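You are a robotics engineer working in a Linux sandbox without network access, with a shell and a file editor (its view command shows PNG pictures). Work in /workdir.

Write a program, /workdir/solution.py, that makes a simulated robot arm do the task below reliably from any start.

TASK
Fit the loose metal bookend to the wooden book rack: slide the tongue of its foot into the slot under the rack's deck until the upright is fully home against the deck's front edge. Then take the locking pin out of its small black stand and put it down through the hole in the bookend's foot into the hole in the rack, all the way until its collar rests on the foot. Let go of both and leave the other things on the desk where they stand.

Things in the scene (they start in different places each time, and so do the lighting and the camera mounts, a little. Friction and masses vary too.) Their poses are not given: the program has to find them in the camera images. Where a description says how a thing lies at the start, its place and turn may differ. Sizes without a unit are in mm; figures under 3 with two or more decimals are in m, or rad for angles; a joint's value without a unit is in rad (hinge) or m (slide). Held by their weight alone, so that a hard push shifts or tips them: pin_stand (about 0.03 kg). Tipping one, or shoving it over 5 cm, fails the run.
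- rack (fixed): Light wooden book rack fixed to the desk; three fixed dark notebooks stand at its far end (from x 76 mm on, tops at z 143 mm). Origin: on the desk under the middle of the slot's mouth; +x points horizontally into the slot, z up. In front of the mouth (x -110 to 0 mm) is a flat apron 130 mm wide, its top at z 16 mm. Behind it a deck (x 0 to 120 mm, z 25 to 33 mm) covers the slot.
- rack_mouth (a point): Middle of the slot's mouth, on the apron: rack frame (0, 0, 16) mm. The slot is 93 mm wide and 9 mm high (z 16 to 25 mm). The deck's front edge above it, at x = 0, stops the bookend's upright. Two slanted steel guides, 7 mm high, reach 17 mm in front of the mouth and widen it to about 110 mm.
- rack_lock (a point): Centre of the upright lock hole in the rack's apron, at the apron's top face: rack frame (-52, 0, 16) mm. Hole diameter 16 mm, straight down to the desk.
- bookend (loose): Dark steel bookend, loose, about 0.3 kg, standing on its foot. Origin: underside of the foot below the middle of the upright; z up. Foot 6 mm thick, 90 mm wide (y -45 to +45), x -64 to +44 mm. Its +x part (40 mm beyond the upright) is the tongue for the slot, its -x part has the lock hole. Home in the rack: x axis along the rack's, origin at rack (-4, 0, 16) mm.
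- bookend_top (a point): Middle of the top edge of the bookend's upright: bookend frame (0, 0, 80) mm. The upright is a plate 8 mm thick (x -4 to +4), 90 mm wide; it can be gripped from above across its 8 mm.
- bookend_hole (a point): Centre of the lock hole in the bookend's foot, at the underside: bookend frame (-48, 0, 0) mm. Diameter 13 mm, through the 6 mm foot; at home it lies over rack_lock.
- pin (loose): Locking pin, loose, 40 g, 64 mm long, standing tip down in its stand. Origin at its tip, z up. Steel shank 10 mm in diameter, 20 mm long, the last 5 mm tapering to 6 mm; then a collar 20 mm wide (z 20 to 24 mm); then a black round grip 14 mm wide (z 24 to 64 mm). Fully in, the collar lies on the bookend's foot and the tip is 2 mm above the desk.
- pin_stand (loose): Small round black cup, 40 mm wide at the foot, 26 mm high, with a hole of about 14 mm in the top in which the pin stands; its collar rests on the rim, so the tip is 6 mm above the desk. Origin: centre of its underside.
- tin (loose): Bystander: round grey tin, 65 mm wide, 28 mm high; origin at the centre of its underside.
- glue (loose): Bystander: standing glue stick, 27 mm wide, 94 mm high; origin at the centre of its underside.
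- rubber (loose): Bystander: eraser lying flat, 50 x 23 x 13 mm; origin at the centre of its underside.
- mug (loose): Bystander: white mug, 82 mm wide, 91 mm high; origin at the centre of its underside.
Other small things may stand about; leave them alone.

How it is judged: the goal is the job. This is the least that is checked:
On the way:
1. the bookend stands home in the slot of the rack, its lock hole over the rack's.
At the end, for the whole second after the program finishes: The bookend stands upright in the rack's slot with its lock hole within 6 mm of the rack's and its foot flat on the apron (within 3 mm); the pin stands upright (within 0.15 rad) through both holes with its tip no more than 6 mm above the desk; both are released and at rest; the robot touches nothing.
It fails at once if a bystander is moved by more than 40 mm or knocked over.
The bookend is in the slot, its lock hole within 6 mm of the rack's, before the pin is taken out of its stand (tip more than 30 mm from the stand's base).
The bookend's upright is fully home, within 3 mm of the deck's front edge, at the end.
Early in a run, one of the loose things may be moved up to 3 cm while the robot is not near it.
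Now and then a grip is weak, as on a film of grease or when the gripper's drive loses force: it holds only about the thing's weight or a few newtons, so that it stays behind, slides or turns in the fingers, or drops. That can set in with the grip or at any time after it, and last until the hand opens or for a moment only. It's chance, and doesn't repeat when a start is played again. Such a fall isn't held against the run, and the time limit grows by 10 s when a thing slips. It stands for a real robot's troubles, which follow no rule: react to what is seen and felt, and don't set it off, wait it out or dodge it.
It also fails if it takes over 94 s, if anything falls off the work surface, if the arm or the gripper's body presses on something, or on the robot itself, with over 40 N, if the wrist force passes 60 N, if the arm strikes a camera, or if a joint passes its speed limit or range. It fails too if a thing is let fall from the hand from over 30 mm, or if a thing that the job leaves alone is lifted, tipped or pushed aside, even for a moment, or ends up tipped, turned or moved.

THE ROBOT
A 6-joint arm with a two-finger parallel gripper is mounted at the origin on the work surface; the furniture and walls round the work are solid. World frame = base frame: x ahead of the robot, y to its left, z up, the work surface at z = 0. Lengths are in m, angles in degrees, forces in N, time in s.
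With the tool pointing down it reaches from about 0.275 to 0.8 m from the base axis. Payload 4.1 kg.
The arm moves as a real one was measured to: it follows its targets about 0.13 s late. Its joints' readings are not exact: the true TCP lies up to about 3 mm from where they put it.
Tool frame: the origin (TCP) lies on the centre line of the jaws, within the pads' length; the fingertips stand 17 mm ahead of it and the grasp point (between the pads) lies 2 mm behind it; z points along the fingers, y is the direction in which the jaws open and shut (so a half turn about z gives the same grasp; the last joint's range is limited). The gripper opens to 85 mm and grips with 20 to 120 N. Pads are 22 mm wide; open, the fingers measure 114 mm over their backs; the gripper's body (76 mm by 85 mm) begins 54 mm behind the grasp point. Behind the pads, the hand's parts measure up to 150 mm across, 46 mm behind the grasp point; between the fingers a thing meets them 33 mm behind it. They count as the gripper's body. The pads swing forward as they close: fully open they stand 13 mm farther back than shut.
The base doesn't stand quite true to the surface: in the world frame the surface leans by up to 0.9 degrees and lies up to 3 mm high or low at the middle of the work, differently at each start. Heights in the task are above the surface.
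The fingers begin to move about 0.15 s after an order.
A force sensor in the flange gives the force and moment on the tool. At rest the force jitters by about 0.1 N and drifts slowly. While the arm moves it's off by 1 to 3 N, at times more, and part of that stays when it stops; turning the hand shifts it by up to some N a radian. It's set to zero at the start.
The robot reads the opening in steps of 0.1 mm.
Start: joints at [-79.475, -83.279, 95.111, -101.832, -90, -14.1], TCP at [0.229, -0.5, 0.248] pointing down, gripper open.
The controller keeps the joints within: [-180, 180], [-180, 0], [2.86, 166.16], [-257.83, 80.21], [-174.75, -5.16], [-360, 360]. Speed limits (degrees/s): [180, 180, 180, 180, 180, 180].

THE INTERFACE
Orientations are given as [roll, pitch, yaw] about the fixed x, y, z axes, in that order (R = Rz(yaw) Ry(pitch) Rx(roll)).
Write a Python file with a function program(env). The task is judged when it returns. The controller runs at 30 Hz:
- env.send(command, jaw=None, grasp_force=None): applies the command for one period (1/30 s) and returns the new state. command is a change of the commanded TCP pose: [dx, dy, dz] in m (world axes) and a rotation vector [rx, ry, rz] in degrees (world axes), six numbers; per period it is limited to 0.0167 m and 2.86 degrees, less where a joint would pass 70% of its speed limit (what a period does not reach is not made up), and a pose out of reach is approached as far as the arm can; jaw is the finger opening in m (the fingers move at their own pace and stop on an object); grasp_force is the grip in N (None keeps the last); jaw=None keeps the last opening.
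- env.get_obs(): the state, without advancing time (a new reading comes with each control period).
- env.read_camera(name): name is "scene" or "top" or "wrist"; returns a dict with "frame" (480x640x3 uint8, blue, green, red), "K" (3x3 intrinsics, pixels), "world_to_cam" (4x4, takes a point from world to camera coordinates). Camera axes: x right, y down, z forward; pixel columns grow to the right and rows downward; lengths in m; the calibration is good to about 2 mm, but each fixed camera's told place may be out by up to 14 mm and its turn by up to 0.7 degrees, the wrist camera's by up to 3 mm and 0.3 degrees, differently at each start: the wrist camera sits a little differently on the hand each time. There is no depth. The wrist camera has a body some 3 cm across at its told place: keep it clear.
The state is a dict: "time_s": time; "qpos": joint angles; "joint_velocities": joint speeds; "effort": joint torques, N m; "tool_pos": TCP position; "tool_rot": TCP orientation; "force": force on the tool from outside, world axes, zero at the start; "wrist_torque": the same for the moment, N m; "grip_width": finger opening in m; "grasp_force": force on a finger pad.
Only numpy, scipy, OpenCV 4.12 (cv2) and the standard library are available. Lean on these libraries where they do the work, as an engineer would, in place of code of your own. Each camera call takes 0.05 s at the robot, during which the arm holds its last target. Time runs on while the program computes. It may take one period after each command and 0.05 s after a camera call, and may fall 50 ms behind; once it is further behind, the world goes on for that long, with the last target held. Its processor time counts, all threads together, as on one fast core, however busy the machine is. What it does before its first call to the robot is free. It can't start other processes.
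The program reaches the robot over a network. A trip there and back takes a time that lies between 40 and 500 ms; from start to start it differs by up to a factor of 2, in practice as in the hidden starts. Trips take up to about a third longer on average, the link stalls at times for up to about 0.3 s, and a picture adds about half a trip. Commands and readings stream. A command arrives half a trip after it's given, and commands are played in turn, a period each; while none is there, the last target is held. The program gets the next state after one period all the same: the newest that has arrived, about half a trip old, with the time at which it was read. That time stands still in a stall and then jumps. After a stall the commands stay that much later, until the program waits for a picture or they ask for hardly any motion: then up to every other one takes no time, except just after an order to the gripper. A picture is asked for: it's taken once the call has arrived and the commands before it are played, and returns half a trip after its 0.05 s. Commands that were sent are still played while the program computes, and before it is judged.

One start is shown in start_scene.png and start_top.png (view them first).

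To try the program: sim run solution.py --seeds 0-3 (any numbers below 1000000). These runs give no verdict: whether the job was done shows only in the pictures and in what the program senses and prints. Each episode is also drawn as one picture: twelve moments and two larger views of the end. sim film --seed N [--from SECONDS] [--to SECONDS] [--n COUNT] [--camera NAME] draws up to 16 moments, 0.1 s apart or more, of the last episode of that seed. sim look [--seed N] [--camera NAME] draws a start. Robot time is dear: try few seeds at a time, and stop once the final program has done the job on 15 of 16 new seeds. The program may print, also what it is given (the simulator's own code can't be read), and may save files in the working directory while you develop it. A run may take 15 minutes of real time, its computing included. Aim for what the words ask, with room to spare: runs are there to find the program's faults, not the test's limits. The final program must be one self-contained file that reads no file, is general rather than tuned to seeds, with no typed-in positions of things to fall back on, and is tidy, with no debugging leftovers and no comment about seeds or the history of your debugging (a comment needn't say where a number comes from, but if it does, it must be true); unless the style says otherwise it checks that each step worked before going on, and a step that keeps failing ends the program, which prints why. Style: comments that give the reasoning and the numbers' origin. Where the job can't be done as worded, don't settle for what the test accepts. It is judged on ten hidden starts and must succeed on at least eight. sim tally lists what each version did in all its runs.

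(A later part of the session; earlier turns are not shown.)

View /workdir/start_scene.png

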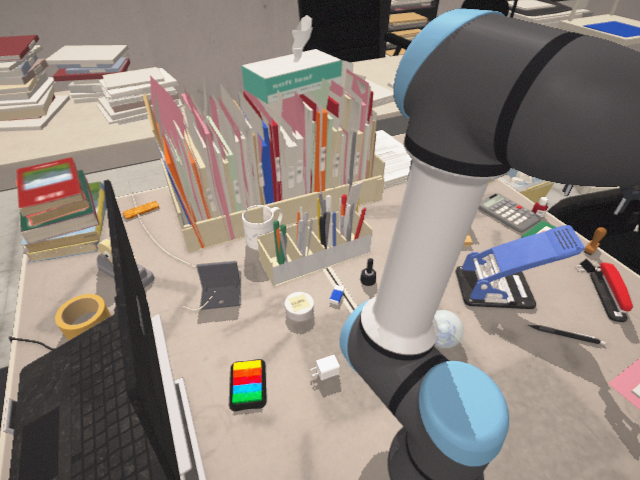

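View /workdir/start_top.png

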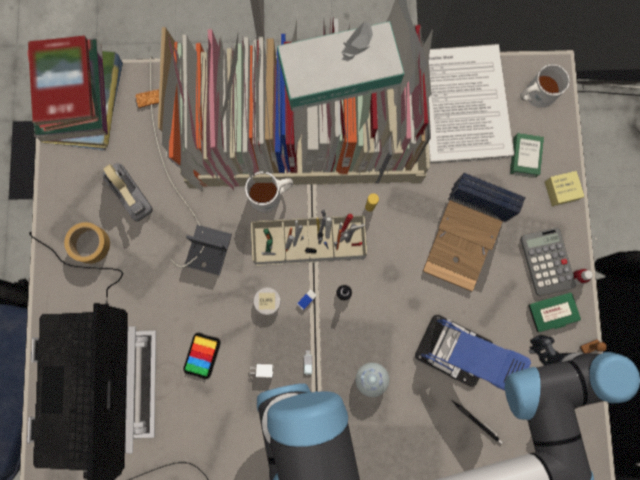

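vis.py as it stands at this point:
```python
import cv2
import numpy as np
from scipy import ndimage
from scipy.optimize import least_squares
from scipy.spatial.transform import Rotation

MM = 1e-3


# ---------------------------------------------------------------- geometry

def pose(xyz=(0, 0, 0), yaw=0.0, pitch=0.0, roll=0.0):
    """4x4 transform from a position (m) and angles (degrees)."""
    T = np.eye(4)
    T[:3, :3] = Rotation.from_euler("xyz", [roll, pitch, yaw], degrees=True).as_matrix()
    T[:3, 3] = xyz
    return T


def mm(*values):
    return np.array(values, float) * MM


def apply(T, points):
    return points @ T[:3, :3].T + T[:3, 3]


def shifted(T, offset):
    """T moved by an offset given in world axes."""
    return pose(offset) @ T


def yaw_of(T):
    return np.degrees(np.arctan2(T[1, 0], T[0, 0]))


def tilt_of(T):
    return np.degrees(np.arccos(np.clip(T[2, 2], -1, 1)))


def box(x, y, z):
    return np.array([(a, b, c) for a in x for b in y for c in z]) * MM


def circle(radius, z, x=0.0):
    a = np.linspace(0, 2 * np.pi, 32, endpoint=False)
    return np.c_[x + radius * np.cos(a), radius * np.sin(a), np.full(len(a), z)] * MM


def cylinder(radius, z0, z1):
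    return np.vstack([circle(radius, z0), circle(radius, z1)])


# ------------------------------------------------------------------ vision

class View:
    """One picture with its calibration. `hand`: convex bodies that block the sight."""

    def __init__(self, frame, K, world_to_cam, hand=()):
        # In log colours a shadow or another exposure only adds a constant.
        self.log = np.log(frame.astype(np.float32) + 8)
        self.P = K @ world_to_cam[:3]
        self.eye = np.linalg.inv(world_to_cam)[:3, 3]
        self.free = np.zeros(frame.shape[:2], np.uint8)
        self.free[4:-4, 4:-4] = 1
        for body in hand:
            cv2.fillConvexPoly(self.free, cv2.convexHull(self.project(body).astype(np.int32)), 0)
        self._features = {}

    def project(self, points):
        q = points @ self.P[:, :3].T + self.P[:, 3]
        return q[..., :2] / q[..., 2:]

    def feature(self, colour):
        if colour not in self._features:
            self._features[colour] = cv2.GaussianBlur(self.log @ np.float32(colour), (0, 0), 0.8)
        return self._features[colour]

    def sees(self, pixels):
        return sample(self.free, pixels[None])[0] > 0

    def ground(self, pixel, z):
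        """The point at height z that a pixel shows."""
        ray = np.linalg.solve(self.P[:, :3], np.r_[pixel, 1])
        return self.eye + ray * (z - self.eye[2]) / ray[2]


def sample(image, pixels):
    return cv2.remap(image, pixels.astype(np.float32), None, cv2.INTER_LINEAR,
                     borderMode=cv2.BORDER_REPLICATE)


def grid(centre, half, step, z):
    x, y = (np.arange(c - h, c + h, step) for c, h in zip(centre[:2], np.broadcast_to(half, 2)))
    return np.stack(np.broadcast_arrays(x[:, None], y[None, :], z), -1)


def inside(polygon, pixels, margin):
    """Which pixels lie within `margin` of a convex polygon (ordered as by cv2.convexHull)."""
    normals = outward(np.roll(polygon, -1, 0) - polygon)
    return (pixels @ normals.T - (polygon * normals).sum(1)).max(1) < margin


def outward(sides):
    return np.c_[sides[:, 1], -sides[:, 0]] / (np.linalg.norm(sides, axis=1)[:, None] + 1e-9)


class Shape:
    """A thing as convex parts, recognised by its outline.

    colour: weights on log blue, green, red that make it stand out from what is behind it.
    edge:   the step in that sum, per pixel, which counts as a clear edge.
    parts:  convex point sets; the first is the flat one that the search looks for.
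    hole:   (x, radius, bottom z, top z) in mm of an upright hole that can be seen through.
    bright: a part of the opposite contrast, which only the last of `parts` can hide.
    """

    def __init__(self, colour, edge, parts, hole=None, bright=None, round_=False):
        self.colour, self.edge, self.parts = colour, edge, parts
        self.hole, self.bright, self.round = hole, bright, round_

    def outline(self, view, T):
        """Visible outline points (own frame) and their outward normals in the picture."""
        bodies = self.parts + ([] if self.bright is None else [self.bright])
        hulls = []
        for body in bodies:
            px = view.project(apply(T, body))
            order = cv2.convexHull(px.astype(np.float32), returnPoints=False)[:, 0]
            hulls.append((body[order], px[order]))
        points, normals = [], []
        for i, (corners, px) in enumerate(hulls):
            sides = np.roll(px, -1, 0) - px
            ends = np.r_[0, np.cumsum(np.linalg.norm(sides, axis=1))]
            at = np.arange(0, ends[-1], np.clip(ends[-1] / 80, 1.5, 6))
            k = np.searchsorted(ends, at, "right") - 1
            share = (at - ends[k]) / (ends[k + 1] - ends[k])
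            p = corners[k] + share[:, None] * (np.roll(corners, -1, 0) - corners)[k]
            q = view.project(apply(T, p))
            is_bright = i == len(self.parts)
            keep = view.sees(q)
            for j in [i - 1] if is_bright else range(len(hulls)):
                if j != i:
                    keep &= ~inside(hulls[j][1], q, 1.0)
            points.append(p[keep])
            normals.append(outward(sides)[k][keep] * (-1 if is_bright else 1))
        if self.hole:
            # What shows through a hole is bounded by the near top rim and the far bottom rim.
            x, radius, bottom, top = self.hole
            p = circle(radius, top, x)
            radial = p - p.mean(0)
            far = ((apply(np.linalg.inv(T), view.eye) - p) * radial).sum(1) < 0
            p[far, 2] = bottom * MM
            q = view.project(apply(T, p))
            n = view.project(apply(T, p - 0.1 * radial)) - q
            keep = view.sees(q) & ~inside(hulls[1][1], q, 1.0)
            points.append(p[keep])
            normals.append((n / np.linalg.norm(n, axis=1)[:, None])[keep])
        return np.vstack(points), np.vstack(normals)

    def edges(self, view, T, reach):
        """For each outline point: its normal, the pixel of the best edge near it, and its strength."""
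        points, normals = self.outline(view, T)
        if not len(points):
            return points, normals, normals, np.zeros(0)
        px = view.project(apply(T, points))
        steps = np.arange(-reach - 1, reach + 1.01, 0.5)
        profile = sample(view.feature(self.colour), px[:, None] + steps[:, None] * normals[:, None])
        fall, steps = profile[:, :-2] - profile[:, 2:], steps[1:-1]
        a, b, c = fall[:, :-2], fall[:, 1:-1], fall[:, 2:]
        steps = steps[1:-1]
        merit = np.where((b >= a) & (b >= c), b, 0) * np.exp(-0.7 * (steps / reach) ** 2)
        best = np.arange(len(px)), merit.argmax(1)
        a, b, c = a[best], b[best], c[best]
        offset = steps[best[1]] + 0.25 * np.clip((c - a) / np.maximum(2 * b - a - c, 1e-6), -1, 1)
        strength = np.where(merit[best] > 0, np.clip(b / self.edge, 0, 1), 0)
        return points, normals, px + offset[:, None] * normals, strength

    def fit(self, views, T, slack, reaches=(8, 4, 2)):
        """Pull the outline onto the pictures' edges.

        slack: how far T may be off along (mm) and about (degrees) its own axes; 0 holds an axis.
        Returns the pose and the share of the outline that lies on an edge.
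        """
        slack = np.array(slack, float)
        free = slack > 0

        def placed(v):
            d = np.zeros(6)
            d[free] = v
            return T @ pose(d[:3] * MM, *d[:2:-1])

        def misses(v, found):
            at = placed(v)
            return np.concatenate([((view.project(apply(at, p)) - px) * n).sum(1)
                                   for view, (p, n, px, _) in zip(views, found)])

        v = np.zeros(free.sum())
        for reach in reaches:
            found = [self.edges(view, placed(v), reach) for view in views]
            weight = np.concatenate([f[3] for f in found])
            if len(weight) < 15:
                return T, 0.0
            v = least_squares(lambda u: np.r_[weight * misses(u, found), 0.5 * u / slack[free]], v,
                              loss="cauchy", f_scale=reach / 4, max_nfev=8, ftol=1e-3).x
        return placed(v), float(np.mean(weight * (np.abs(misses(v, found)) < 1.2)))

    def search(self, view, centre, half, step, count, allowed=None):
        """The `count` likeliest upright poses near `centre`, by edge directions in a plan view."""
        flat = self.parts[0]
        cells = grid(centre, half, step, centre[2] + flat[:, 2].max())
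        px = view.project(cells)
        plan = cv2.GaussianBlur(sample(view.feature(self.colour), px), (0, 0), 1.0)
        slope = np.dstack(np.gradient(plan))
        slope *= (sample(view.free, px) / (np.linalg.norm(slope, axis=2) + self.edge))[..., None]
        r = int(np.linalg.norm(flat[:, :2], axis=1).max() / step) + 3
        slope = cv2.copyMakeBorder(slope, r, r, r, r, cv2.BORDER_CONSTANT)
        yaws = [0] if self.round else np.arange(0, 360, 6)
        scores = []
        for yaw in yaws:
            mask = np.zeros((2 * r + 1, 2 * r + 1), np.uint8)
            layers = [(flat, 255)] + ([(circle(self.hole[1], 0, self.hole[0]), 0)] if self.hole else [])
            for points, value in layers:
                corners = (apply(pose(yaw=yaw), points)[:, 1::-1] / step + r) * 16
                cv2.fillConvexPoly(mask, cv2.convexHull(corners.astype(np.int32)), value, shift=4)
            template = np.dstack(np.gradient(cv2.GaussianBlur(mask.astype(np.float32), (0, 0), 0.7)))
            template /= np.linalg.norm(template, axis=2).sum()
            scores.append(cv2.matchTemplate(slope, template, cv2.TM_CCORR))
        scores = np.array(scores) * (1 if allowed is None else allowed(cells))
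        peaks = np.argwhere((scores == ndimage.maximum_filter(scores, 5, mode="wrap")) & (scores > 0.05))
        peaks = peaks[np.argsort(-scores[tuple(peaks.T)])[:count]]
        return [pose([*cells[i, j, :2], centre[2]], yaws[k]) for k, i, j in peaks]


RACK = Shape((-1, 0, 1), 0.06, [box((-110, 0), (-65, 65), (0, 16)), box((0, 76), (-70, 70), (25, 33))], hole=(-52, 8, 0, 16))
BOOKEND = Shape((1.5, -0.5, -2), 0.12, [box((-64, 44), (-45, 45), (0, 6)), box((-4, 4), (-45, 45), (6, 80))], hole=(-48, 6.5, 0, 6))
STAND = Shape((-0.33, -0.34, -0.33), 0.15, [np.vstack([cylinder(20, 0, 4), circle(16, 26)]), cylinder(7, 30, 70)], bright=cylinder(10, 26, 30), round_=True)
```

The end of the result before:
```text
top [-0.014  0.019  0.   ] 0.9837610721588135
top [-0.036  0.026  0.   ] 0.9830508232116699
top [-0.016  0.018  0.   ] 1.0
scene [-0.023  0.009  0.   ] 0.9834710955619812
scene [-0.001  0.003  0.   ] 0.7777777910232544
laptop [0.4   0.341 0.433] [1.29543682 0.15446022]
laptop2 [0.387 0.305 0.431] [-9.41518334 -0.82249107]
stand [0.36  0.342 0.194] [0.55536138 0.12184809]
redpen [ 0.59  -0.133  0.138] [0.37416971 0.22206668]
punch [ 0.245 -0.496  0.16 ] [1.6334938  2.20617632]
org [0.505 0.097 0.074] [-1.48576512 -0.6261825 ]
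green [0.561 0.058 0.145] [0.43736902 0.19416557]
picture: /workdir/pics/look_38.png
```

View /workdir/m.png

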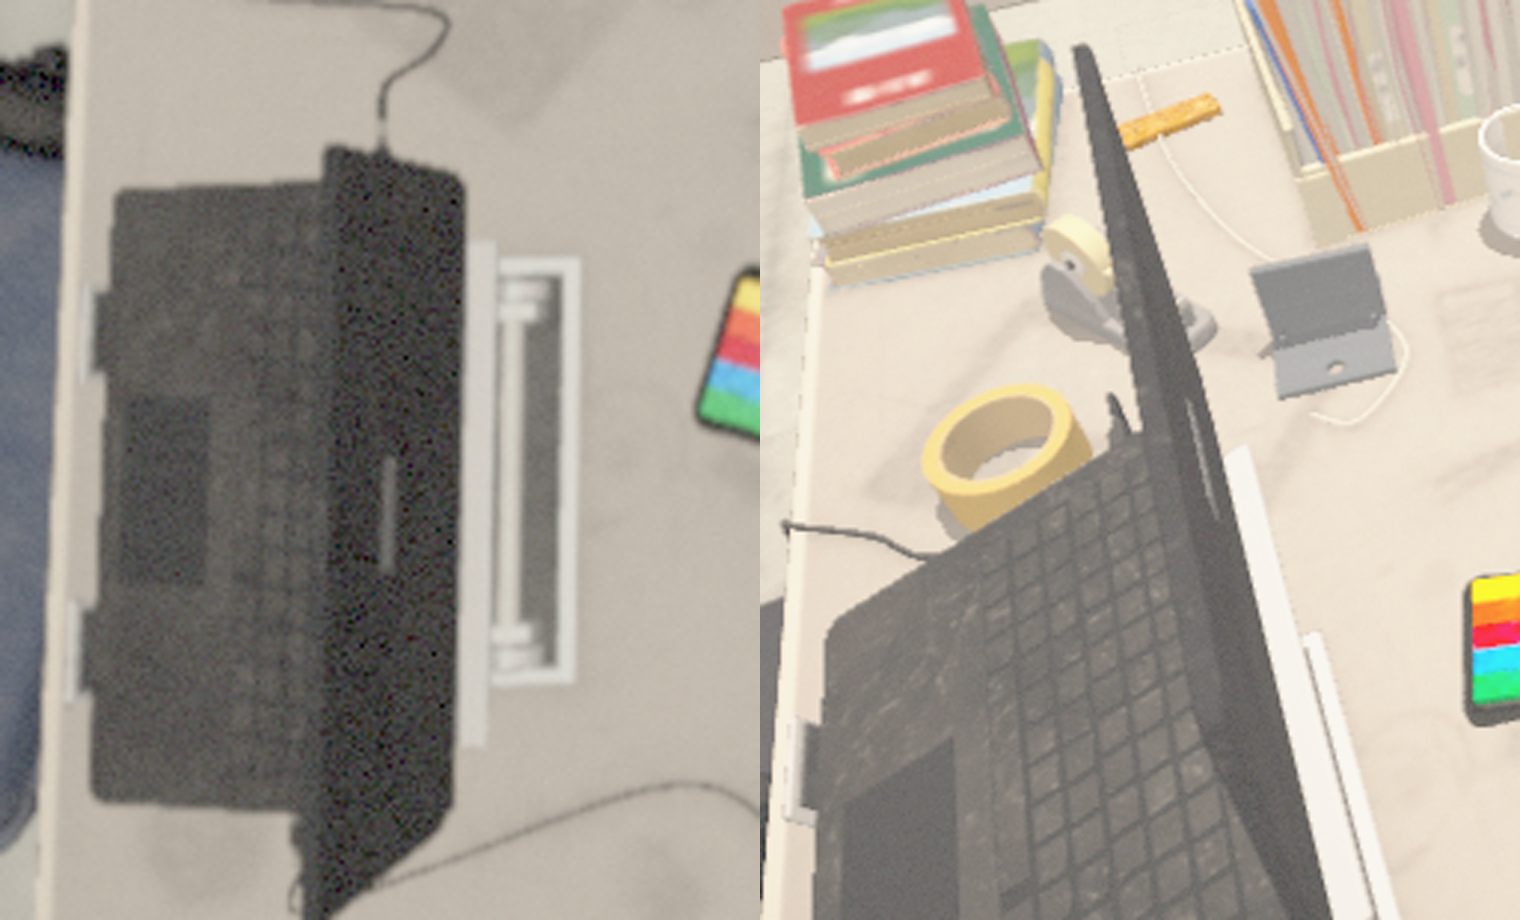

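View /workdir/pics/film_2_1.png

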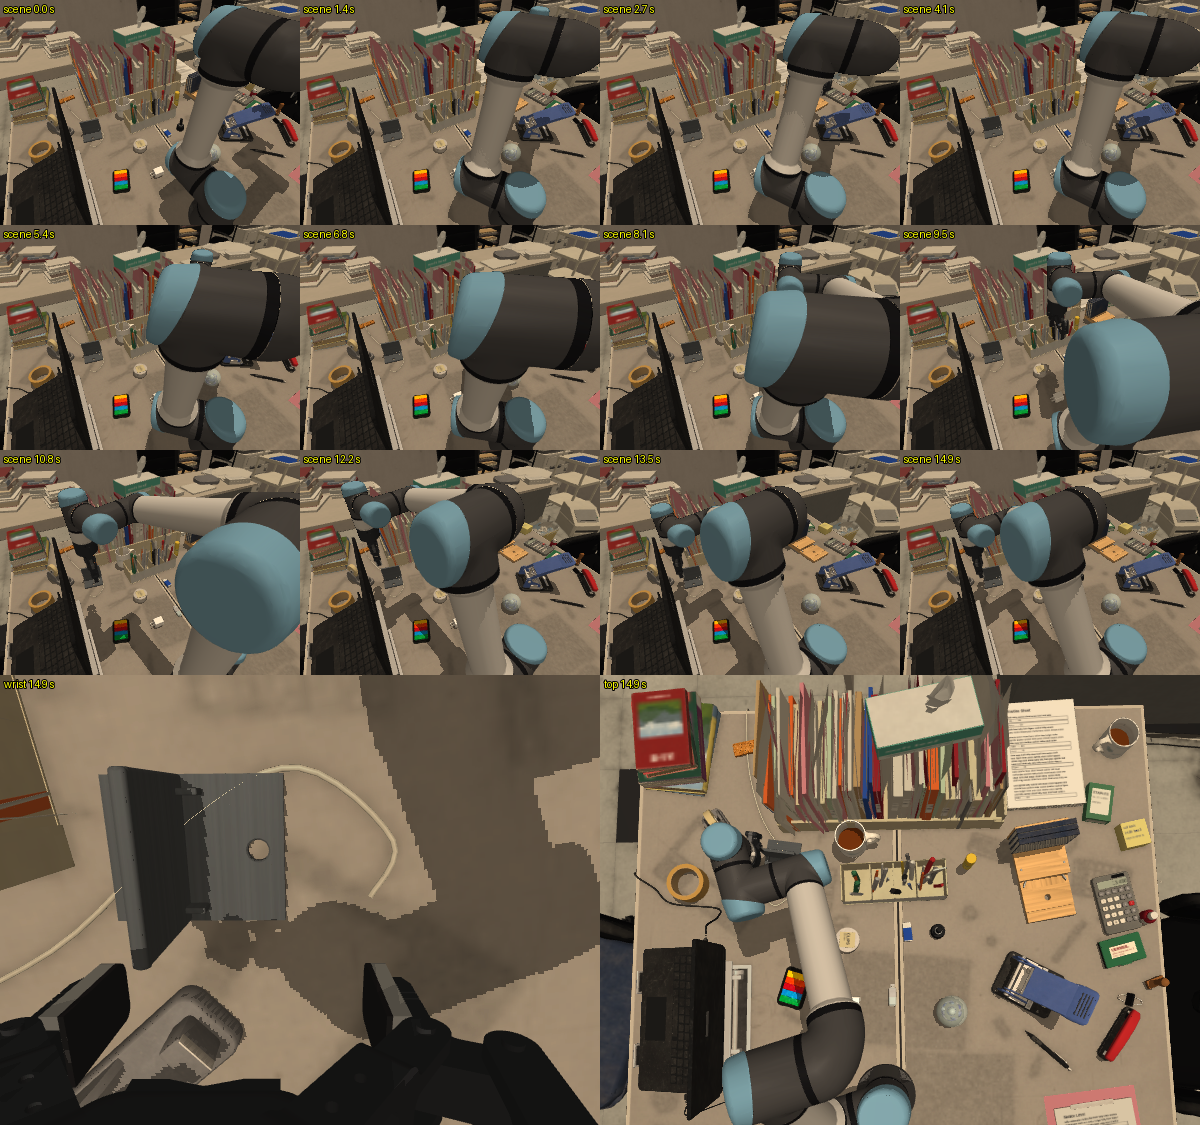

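```bash
cd /workdir; sed -i '/^RACK = /,$d' vis.py; cat >> vis.py <<'E'
# Sizes are the task's. Read off wrist pictures: the deck's width (140) and the stand's rim (32).
# The rack is redder than the desk, the bookend bluer and darker, the stand and the pin darker.
DARK = (-0.33, -0.34, -0.33)
RACK = Shape((-1, 0, 1), 0.06, [box((-110, 0), (-65, 65), (0, 16)), box((0, 76), (-70, 70), (25, 33))],
             hole=(-52, 8, 0, 16))
BOOKEND = Shape((1.5, -0.5, -2), 0.12, [box((-64, 44), (-45, 45), (0, 6)), box((-4, 4), (-45, 45), (6, 80))],
                hole=(-48, 6.5, 0, 6))
PIN = Shape(DARK, 0.15, [cylinder(7, 24, 64)], bright=cylinder(10, 20, 24), round_=True)
PIN_IN_STAND = Shape(DARK, 0.15, [np.vstack([cylinder(20, 0, 4), circle(16, 26)]), cylinder(7, 30, 70)],
                     bright=cylinder(10, 26, 30), round_=True)


def within_reach(points):
    radius = np.linalg.norm(points[..., :2], axis=-1)
    return (radius > 0.275) & (radius < 0.8)


def best_fit(shape, view, guesses, height_slack, reaches):
    slack = (10, 10, height_slack, 0, 0, 0 if shape.round else 10)
    return max((shape.fit([view], T, slack, reaches) for T in guesses),
               key=lambda fit: fit[1], default=(None, 0.0))


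def find_from_above(shape, view):
    """Best pose and its support anywhere in reach ahead of the robot, in a top-camera picture."""
    guesses = shape.search(view, (0.5, 0, 0), (0.3, 0.65), 4 * MM, 8, within_reach)
    return best_fit(shape, view, guesses, 0, (3, 2))


def find_near(shape, view, guess):
    """Best pose and its support round a guess, in a wrist picture."""
    return best_fit(shape, view, shape.search(view, guess[:3, 3], 0.15, 2.5 * MM, 4), 5, (8, 4, 2))


# ---------------------------------------------------------------- obstacles

# Balls (x, y, z, radius; tool frame) round the fingers, knuckles, body, camera and last wrist joint.
HAND_BALLS = np.array([(0, 0, -10, 25), (0, -42, -60, 26), (0, 42, -60, 26), (0, 0, -95, 46),
                       (68, 17, -126, 22), (0, 0, -170, 46), (0, 0, -230, 48), (0, 0, -290, 48)]) * MM
WRIST_CENTRE = mm(0, 0, -260)
WRIST_OFFSET = 0.133  # sideways step between forearm and hand on this type of arm (UR5e)


class Room:
    """The space that things on the desk may fill, judged from the top camera's picture.

    The picture gives no heights, so a patch that isn't bare desk is taken to fill its cone of
    sight up to a height that goes with its width. Triangulated on this desk: the laptop is 0.43 m
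    high, the pen tray and the hole punch at most 0.18 m; the listed bystanders are under 0.1 m.
    """

    HEIGHTS = ((0.0, 0.095), (0.075, 0.17), (0.19, 0.45))  # least width, height
    CENTRE, HALF, STEP = np.array([0.45, 0.0]), np.array([0.45, 0.75]), 0.01
    MARGIN = 0.03

    def __init__(self, view, ignore):
        """ignore: convex bodies (world points) that aren't obstacles."""
        cv2.setRNGSeed(0)
        smooth = cv2.GaussianBlur(view.log, (0, 0), 1.0)
        desk = sample(smooth, view.project(grid((0.42, 0), (0.16, 0.4), 0.005, 0)))
        change = smooth - np.median(desk.reshape(-1, 3), 0)
        light = change.mean(2)
        tint = np.linalg.norm(change - light[..., None], axis=2)
        # A shadow keeps the desk's tint and about half its light.
        busy = ((tint > 0.06) | (light > 0.25) | (light < -0.85)).astype(np.uint8)
        for body in ignore:
            hull = cv2.convexHull(view.project(body).astype(np.int32))
            cv2.fillConvexPoly(busy, hull, 0)
            cv2.polylines(busy, [hull], True, 0, 7)
        pixel = 0.01 / np.linalg.norm(view.project(mm(500, 10, 0)) - view.project(mm(500, 0, 0)))

        def morph(mask, how, width):
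            size = int(width / pixel) | 1
            return cv2.morphologyEx(mask, how, cv2.getStructuringElement(cv2.MORPH_ELLIPSE, (size, size)))

        busy = morph(morph(busy, cv2.MORPH_CLOSE, 0.04), cv2.MORPH_OPEN, 0.012)
        height = np.max([morph(busy, cv2.MORPH_OPEN, w) * np.float32(h) for w, h in self.HEIGHTS], 0)
        filled = np.dstack([sample(height, view.project(grid(self.CENTRE, self.HALF, self.STEP, z))) > max(z, 0.05)
                            for z in np.arange(0, 0.55, self.STEP)])
        self.distance = ndimage.distance_transform_edt(~filled, self.STEP)
        self.anchors = []

    def anchor(self, seen_from_above, true):
        """The top camera is off by centimetres: tie its map to what the wrist camera found."""
        self.anchors.append((true[:2, 3], (seen_from_above - true)[:2, 3]))

    def clearance(self, points):
        points = points.copy()
        if self.anchors:
            places, shifts = map(np.array, zip(*sorted(self.anchors, key=lambda a: a[0][1])))
            points[..., :2] += np.stack([np.interp(points[..., 1], places[:, 1], s) for s in shifts.T], -1)
        points[..., :2] -= self.CENTRE - self.HALF
        return ndimage.map_coordinates(self.distance, np.moveaxis(points / self.STEP, -1, 0), order=1, mode="nearest")

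    def crowding(self, place, turn, balls=HAND_BALLS):
        """How badly hand and wrist crowd the obstacles (0: clear), for TCP places and rotations."""
        centres = place[..., None, :] + balls[:, :3] @ np.swapaxes(turn, -1, -2)
        # The wrist's middle housing reaches back from the hand, parallel to the forearm.
        wrist = place + turn @ WRIST_CENTRE
        bearing = np.arctan2(wrist[..., 1], wrist[..., 0]) - np.arcsin(
            np.minimum(WRIST_OFFSET / np.linalg.norm(wrist[..., :2], axis=-1), 1))
        back = -np.stack([np.cos(bearing), np.sin(bearing), 0 * bearing], -1)
        centres = np.concatenate([centres, np.stack([wrist + 0.06 * back, wrist + 0.12 * back], -2)], -2)
        radii = np.r_[balls[:, 3], 0.048, 0.048]
        return (np.maximum(radii + self.MARGIN - self.clearance(centres), 0) ** 2).sum(-1) / self.MARGIN ** 2

    def cost(self, *tools):
        return sum(self.crowding(T[:3, 3], T[:3, :3]) for T in tools)

    def route(self, start, goal, load=np.zeros((0, 4))):
        """TCP places of a smooth way that bends sideways round the obstacles.

        load: balls round the thing in the hand. The way prefers bare desk under them, so that
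        the thing would hit nothing if it fell.
        """
        share = np.linspace(0, 1, 21)
        span = (goal - start)[:3, 3]
        length = np.linalg.norm(span[:2]) + 1e-9
        side = np.array([-span[1], span[0], 0]) / length
        turns = turning(start, goal)(share).as_matrix()
        bends = CubicSpline([0, 0.2, 0.5, 0.8, 1], np.eye(5)[:, 1:4], bc_type="natural")(share)
        choices = np.array(list(itertools.product(range(-3, 4), repeat=3)))
        best = np.zeros(3)
        for step in np.array([1, 0.25]) * min(0.06, length / 6):
            offsets = best + step * choices
            ways = start[:3, 3] + share[:, None] * span + (offsets @ bends.T)[..., None] * side
            cost = 1 + 3 * self.crowding(ways, turns, np.vstack([HAND_BALLS, load]))
            cost += (np.maximum(0.31 - np.linalg.norm(ways[..., :2], axis=-1), 0) / 0.005) ** 2
            if len(load):
                below = (ways[..., None, :] + load[:, :3] @ np.swapaxes(turns, -1, -2)) * [1, 1, 0]
                cost += 4 * np.maximum(1 - self.clearance(below) / self.MARGIN, 0).mean(-1)
            total = ((cost[:, 1:] + cost[:, :-1]) * np.linalg.norm(np.diff(ways, axis=1), axis=2)).sum(1)
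            best, way = offsets[total.argmin()], ways[total.argmin()]
        return way
E
python3 - <<'E'
s=open('/workdir/vis.py').read()
s=s.replace("import cv2\n","import itertools\n\nimport cv2\n",1).replace("from scipy.optimize","from scipy.interpolate import CubicSpline\nfrom scipy.optimize").replace("import Rotation","import Rotation, Slerp").replace("        cv2.setRNGSeed(0)\n","")
s=s.replace("def yaw_of",'''def turning(start, goal):
    return Slerp([0, 1], Rotation.from_matrix([start[:3, :3], goal[:3, :3]]))


def yaw_of''')
open('/workdir/vis.py','w').write(s)
E
cat > arm.py <<'E'


# --------------------------------------------------------------------- arm

RATE = 30
LAG = 0.13  # the arm follows its targets this late


class Setback(Exception):
    """A step didn't work; it may be tried again."""


class Arm:
    """Motion, gripper, force and cameras. `target` is the commanded TCP pose."""

    def __init__(self, env):
        self.env = env
        self.state = env.get_obs()
        self.target = self.tool
        self.held_width = None  # while set, every period checks that the thing is still held
        self.camera_shift = np.zeros(3)  # true minus told place of the wrist camera, tool frame

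    @property
    def tool(self):
        return pose(self.state["tool_pos"], *self.state["tool_rot"][::-1])

    @property
    def force(self):
        return np.array(self.state["force"])

    @property
    def width(self):
        return self.state["grip_width"]

    def step(self, target, **gripper):
        turn = Rotation.from_matrix(target[:3, :3] @ self.target[:3, :3].T).as_rotvec(degrees=True)
        self.state = self.env.send(np.r_[(target - self.target)[:3, 3], turn], **gripper)
        self.target = target
        if self.held_width and self.width < self.held_width / 2:
            self.held_width = None
            raise Setback("it slipped out of the fingers")

    def wait(self, seconds):
        """Hold still; returns the mean force meanwhile."""
        forces = []
        for _ in range(round(seconds * RATE)):
            self.step(self.target)
            forces.append(self.force)
        return np.mean(forces, 0)

    def settle(self, within=0.25 * MM):
        for _ in range(2 * RATE):
            self.step(self.target)
            error = self.tool - self.target
            if np.linalg.norm(error[:3, 3]) < within and np.abs(error[:3, :3]).max() * 0.1 < within:
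                return
        # The controller drops what it can't reach, so start again from where the arm is.
        self.target = self.tool

    def move(self, goal, speed=0.25, way=None, stop=None):
        """Go smoothly to `goal` at a mean `speed`, straight or through the places `way`.

        Returns True if `stop()` ended the move early.
        """
        way = np.array([self.target[:3, 3], goal[:3, 3]]) if way is None else way
        lengths = np.r_[0, np.cumsum(np.linalg.norm(np.diff(way, axis=0), axis=1) + 1e-9)]
        knots = np.linspace(0, 1, len(way))
        places, turns = CubicSpline(knots, way), turning(self.target, goal)
        angle = np.degrees((turns(1) * turns(0).inv()).magnitude())
        # The peak is 1.57 times the mean, inside the controller's 0.5 m/s and 86 deg/s;
        # the root keeps the acceleration under 1 m/s^2.
        seconds = max(lengths[-1] / speed, angle / 50, np.sqrt(5 * lengths[-1]), 0.1)
        for phase in np.linspace(0, np.pi, int(seconds * RATE) + 2)[1:]:
            share = np.interp((1 - np.cos(phase)) / 2 * lengths[-1], lengths, knots)
            T = np.eye(4)
            T[:3, :3], T[:3, 3] = turns(share).as_matrix(), places(share)
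            self.step(T)
            if stop and stop():
                return True
        return False

    def rise(self, height, speed=0.25):
        if self.target[2, 3] < height:
            self.move(shifted(self.target, (0, 0, height - self.target[2, 3])), speed)

    def approach(self, goal, speed=0.06):
        """Move where nothing should be touched, and back off if something is."""
        start, rest = self.target, self.force
        # 8 N is well above the sensor's error in motion.
        if self.move(goal, speed, stop=lambda: np.linalg.norm(self.force - rest) > 8):
            self.step(self.tool)
            self.move(start)
            self.settle()
            raise Setback("the hand met something on its way")

    def feel(self, direction, distance, rest, limit, speed):
        """Creep until the force against `direction` is `limit` above `rest`. True on contact."""
        start = self.target
        # Ten periods at the end let the late readings come in.
        for gone in np.r_[np.arange(0, distance, speed / RATE), [distance] * 10]:
            self.step(shifted(start, gone * direction))
            if (rest - self.force) @ direction > limit:
                self.step(shifted(start, (self.tool - start)[:3, 3] @ direction * direction))
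                return True
        return False

    def open(self, width):
        self.held_width = None
        self.step(self.target, jaw=width)

    def release(self, width):
        self.open(width)
        for _ in range(2 * RATE):
            self.step(self.target)
            if self.width > width - 2 * MM:
                return
        raise Setback("the fingers didn't open")

    def grip(self, width, force):
        """Close on a thing `width` thick."""
        self.step(self.target, jaw=0.0, grasp_force=force)
        steady = 0
        for _ in range(2 * RATE):
            self.step(self.target)
            closed = abs(self.width - width) < 2 * MM and self.state["grasp_force"] > 0
            steady = steady + 1 if closed else 0
            if steady > 6:
                self.held_width = width
                return
        raise Setback(f"the fingers closed to {self.width / MM:.1f} mm, not {width / MM:.0f} mm")

    def look_down(self):
        shot = self.env.read_camera("top")
        return View(shot["frame"], shot["K"], shot["world_to_cam"])

    def look(self):
        """A wrist picture at rest, with the fingers and knuckles masked out."""
        self.settle()
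        shot = self.env.read_camera("wrist")
        gap = self.width / MM / 2
        hand = [box((-14, 14), (s * (gap - 1), s * (gap + 20)), (-40, 19)) for s in (-1, 1)]
        hand.append(box((-40, 22), (-80, 80), (-70, -18)))
        correction = pose(-self.target[:3, :3] @ self.camera_shift)
        return View(shot["frame"], shot["K"], shot["world_to_cam"] @ correction,
                    [apply(self.target, body) for body in hand])
E
cat > job.py <<'E'


# --------------------------------------------------------------------- job

DOWN = np.array([0.0, 0.0, -1.0])
HOME = pose(mm(-4, 0, 16))

def hand(xyz, yaw, lean=0.0):
    return pose(xyz, yaw, lean, 180)

def viewpoint(thing, yaw, distance, lean=0.0):
    return hand(thing, yaw, lean) @ pose((-0.045, -0.005, -distance))

def program(env):
    cv2.setNumThreads(1)
    arm = Arm(env)
    top = arm.look_down()
    r0, b0, s0 = (find_from_above(S, top)[0] for S in (RACK, BOOKEND, PIN_IN_STAND))
    room = Room(top, [apply(T, p) for S, T in ((RACK, r0), (BOOKEND, b0), (PIN_IN_STAND, s0)) for p in S.parts])
    rack, seen = r0, []
    for yaw in (-45, -125):
        arm.move(viewpoint(apply(rack, mm(-40, 0, 0)), yaw_of(rack) + yaw, 0.2))
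        rack, q = find_near(RACK, arm.look(), rack)
        seen.append((arm.target[:2, :2], rack)); print('rack', rack[:3, 3], yaw_of(rack), q)
    (R1, T1), (R2, T2) = seen
    arm.camera_shift[:2] = np.linalg.solve(R1 - R2, (T2 - T1)[:2, 3]); print('shift', arm.camera_shift)
    rack = shifted(T2, arm.target[:3, :3] @ arm.camera_shift)
    room.anchor(r0, rack)
    def travel(goal, speed=0.25, **k):
        arm.move(goal, speed, room.route(arm.target, goal, **k))
    b = b0
    for dist in (0.18, 0.14):
        costs = {l: room.cost(viewpoint(b[:3, 3], yaw_of(b) - 90, dist, l), b @ hand(mm(0, 0, 62), -90, l), b @ hand(mm(0, 0, 180), -90, l)) + abs(l) / 40 for l in (0, 8, 16, 24)}
        lean = min(costs, key=costs.get); print(costs)
        travel(viewpoint(b[:3, 3], yaw_of(b) - 90, dist, lean))
        b, q = find_near(BOOKEND, arm.look(), b); print('bookend', b[:3, 3], yaw_of(b), q)
        if dist == 0.18: room.anchor(b0, b)
    g = hand(mm(0, 0, 62), -90, lean)
    arm.open(0.035)
    arm.move(shifted(b @ g, mm(0, 0, 50))); arm.settle(0.001)
    arm.approach(b @ g); arm.settle()
    f0 = arm.wait(0.2)
    arm.grip(0.008, 80)
    arm.move(shifted(arm.target, mm(0, 0, 15))); v = arm.look(); print('weight', arm.wait(0.2) - f0)
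    gi = np.linalg.inv(g)
    def inhand(v):
        T, q = BOOKEND.fit([v], arm.target @ gi, (2, 10, 10, 10, 0, 0)); d = np.linalg.inv(arm.target @ gi) @ T
        print('inhand', d[:3, 3] / MM, Rotation.from_matrix(d[:3, :3]).as_rotvec(degrees=True), q)
    inhand(v)
    arm.rise(0.18)
    load = np.c_[apply(gi, box((-45, 25), (-27, 27), (20,))), [0.025] * 4]
    travel(rack @ pose(mm(-66, 0, 118)) @ g, 0.2, load=load)
    arm.move(rack @ pose(mm(-66, 0, 24)) @ g); inhand(arm.look())
    rest = arm.wait(0.2)
    print('t', arm.state['time_s'])
    print(arm.feel(DOWN, 0.016, rest, 2.5, 0.008), (np.linalg.inv(rack) @ arm.target @ gi)[:3, 3] / MM)
    arm.wait(0.4)
    arm.move(shifted(arm.target, mm(0, 0, 0.8)))
    print(arm.feel(rack[:3, 0], 0.056, rest, 8, 0.02), arm.feel(rack[:3, 0], 0.012, rest, 8, 0.006), (np.linalg.inv(rack) @ arm.target @ gi)[:3, 3] / MM)
    arm.wait(0.4)
    arm.release(0.028); arm.rise(0.15)
    hole = apply(rack, mm(-52, 0, 0))
    arm.move(viewpoint(hole, yaw_of(rack) - 180, 0.15))
    b, q = BOOKEND.fit([arm.look()], rack @ HOME, (5, 5, 3, 0, 0, 3)); print('home', (np.linalg.inv(rack) @ b)[:3, 3] / MM, yaw_of(b) - yaw_of(rack), q)
    s = s0
    for dist in (0.17, 0.11):
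        costs = {y: room.cost(viewpoint(s[:3, 3], y, 0.11), hand(apply(s, mm(0, 0, 52)), y)) + abs(y - yaw_of(rack) + 180) / 200 for y in yaw_of(rack) - 180 + np.arange(-90, 91, 30)}
        yaw = min(costs, key=costs.get); print(np.round(list(costs.values()), 2))
        travel(viewpoint(s[:3, 3], yaw, dist))
        s, q = find_near(PIN_IN_STAND, arm.look(), s); print('stand', s[:3, 3], q)
    G = hand(apply(s, mm(0, 0, 52)), yaw)
    arm.move(shifted(G, mm(0, 0, 45))); arm.settle(0.001); arm.approach(G); arm.settle()
    f0 = arm.wait(0.2)
    arm.grip(0.014, 50); arm.look()
    arm.move(shifted(G, mm(0, 0, 10))); arm.look(); print('weight', arm.wait(0.2) - f0)
    arm.rise(0.15); arm.look()
    hole = apply(b, mm(-48, 0, 6))
    travel(hand([*hole[:2], 0.15], yaw_of(rack) - 180))
    arm.move(hand(hole + mm(0, 0, 46 + 8), yaw_of(rack) - 180), 0.1); arm.look()
    rest = arm.wait(0.2)
    print(arm.feel(DOWN, 0.034, rest, 3, 0.012), (arm.target[:3, 3] - hole) / MM)
    arm.wait(0.3); arm.release(0.035); arm.rise(0.13)
    arm.look()
E
cat > dbg.py <<'E'


import pickle as _pk, hashlib as _h
_prog = program
class _Env:
    def __init__(s, env): s.e = env; s.log = []; s.shots = []
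    def get_obs(s): return s.e.get_obs()
    def send(s, c, **k):
        r = s.e.send(c, **k); s.log.append((np.array(c), k, r)); return r
    def read_camera(s, n):
        c = s.e.read_camera(n); s.shots.append(dict(c, name=n, s=s.e.get_obs(), fits=[])); return c
def program(env):
    np.set_printoptions(precision=4, suppress=True, legacy='1.25')
    e = _Env(env); fit = Shape.fit
    def f(self, views, *a, **k):
        T, q = fit(self, views, *a, **k)
        e.shots[-1]['fits'].append((id(self), q, views[-1].project(apply(T, self.outline(views[-1], T)[0])), T, views[-1].P)); return T, q
    Shape.fit = f
    try: _prog(globals().get('_wrap', lambda x: x)(e))
    finally:
        Shape.fit = fit
        n = _h.md5(e.shots[0]['world_to_cam'].tobytes()).hexdigest()[:5]; print('log', n, 't', e.get_obs()['time_s'])
        _pk.dump((e.log, e.shots), open(f'd/r_{n}.pkl', 'wb'))
E
cat > show.py <<'E'
import sys,pickle,cv2,numpy as np
np.set_printoptions(precision=2,suppress=True,linewidth=200)
def pic(c):
    im=(255*(c['frame']/255)**.75).astype('u1'); best={}
    for k,q,px,*_ in c['fits']:
        if q>=best.get(k,(0,))[0]: best[k]=(q,px)
    for q,px in best.values():
        for p in px: cv2.circle(im,tuple((p*16).astype(int)),8,(0,255,0),-1,cv2.LINE_AA,4)
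    cv2.putText(im,'%.1f '%c['s']['time_s']+' '.join('%.2f'%b[0] for b in best.values()),(5,470),0,.7,(0,255,255),2); return im
def sheet(I,w=3,f='m.png'):
    I=I+[I[0]*0]*(-len(I)%w); cv2.imwrite(f,np.vstack([np.hstack(I[i:i+w]) for i in range(0,len(I),w)]))
if __name__=='__main__':
  log,shots=pickle.load(open(f'd/r_{sys.argv[1]}.pkl','rb'))
  if len(sys.argv)>2:
    p=np.array(log[0][2]['tool_pos'])
    for i,(c,k,s) in enumerate(log):
        p=p+c[:3]
        if float(sys.argv[2])<=s['time_s']<=float(sys.argv[3]) and i%int(sys.argv[4])==0: print('%.2f'%s['time_s'],p*1e3,s['tool_pos']*1e3,s['force'],s['wrist_torque'],'%.1f %.0f'%(s['grip_width']*1e3,s['grasp_force']))
  else: sheet([pic(c) for c in shots],4)
E
cat vis.py arm.py job.py dbg.py > dev.py; sim run dev.py --seeds 1
```

```text
seed 1: ran (52.53 s, 2.38 s of it while the program computed)
  peaks (forces smoothed over 0.04 s; joint_speed as a share of its limit): {'wrist_N': 19.16, 'joint_speed': 0.49}
  printed:
    rack [ 0.5522 -0.4228  0.0004] 9.858590018747856 0.7311556935310364
    rack [ 0.5529 -0.4259  0.0008] 10.200869646450435 0.7206661105155945
    shift [-0.0001  0.0025  0.    ]
    {0: 0.0, 8: 0.2, 16: 0.4, 24: 1.164426340646221}
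    bookend [ 0.6187  0.2694 -0.0014] -7.546249551757035 0.8377425670623779
    {0: 0.0011679513413349759, 8: 0.2, 16: 0.4, 24: 3.9863494562983535}
    bookend [ 0.6185  0.2691 -0.0014] -7.579777503715235 0.8860684633255005
    weight [-0.7088  0.5089 -3.9918]
    inhand [-0.2732  0.038   0.1819] [ 0.2125 -0.      0.    ] 0.9791560769081116
    inhand [-0.2161  0.522  -0.1963] [-0.3895  0.      0.    ] 0.9732142686843872
    t 22.7583
    True [-66.       0.      16.5582]
    False True [-3.3102  0.     17.3582]
    home [-4.4024  0.0148 14.752 ] -0.18421214324774482 0.8325768709182739
    [0.5  1.   1.35 1.16 0.99 1.12 1.17]
    stand [ 0.4135 -0.1425 -0.0009] 0.8554894924163818
    [0.45 0.57 1.09 0.72 1.04 1.29 0.77]
    stand [ 0.413  -0.1422 -0.0014] 0.8214532732963562
    weight [-0.2912  0.4284 -0.7428]
    True [ 0.      0.     25.2418]
    log 6f430 t 51.1333
seed 1 drawn, picture: /workdir/pics/film_3_1.png
1 run
```

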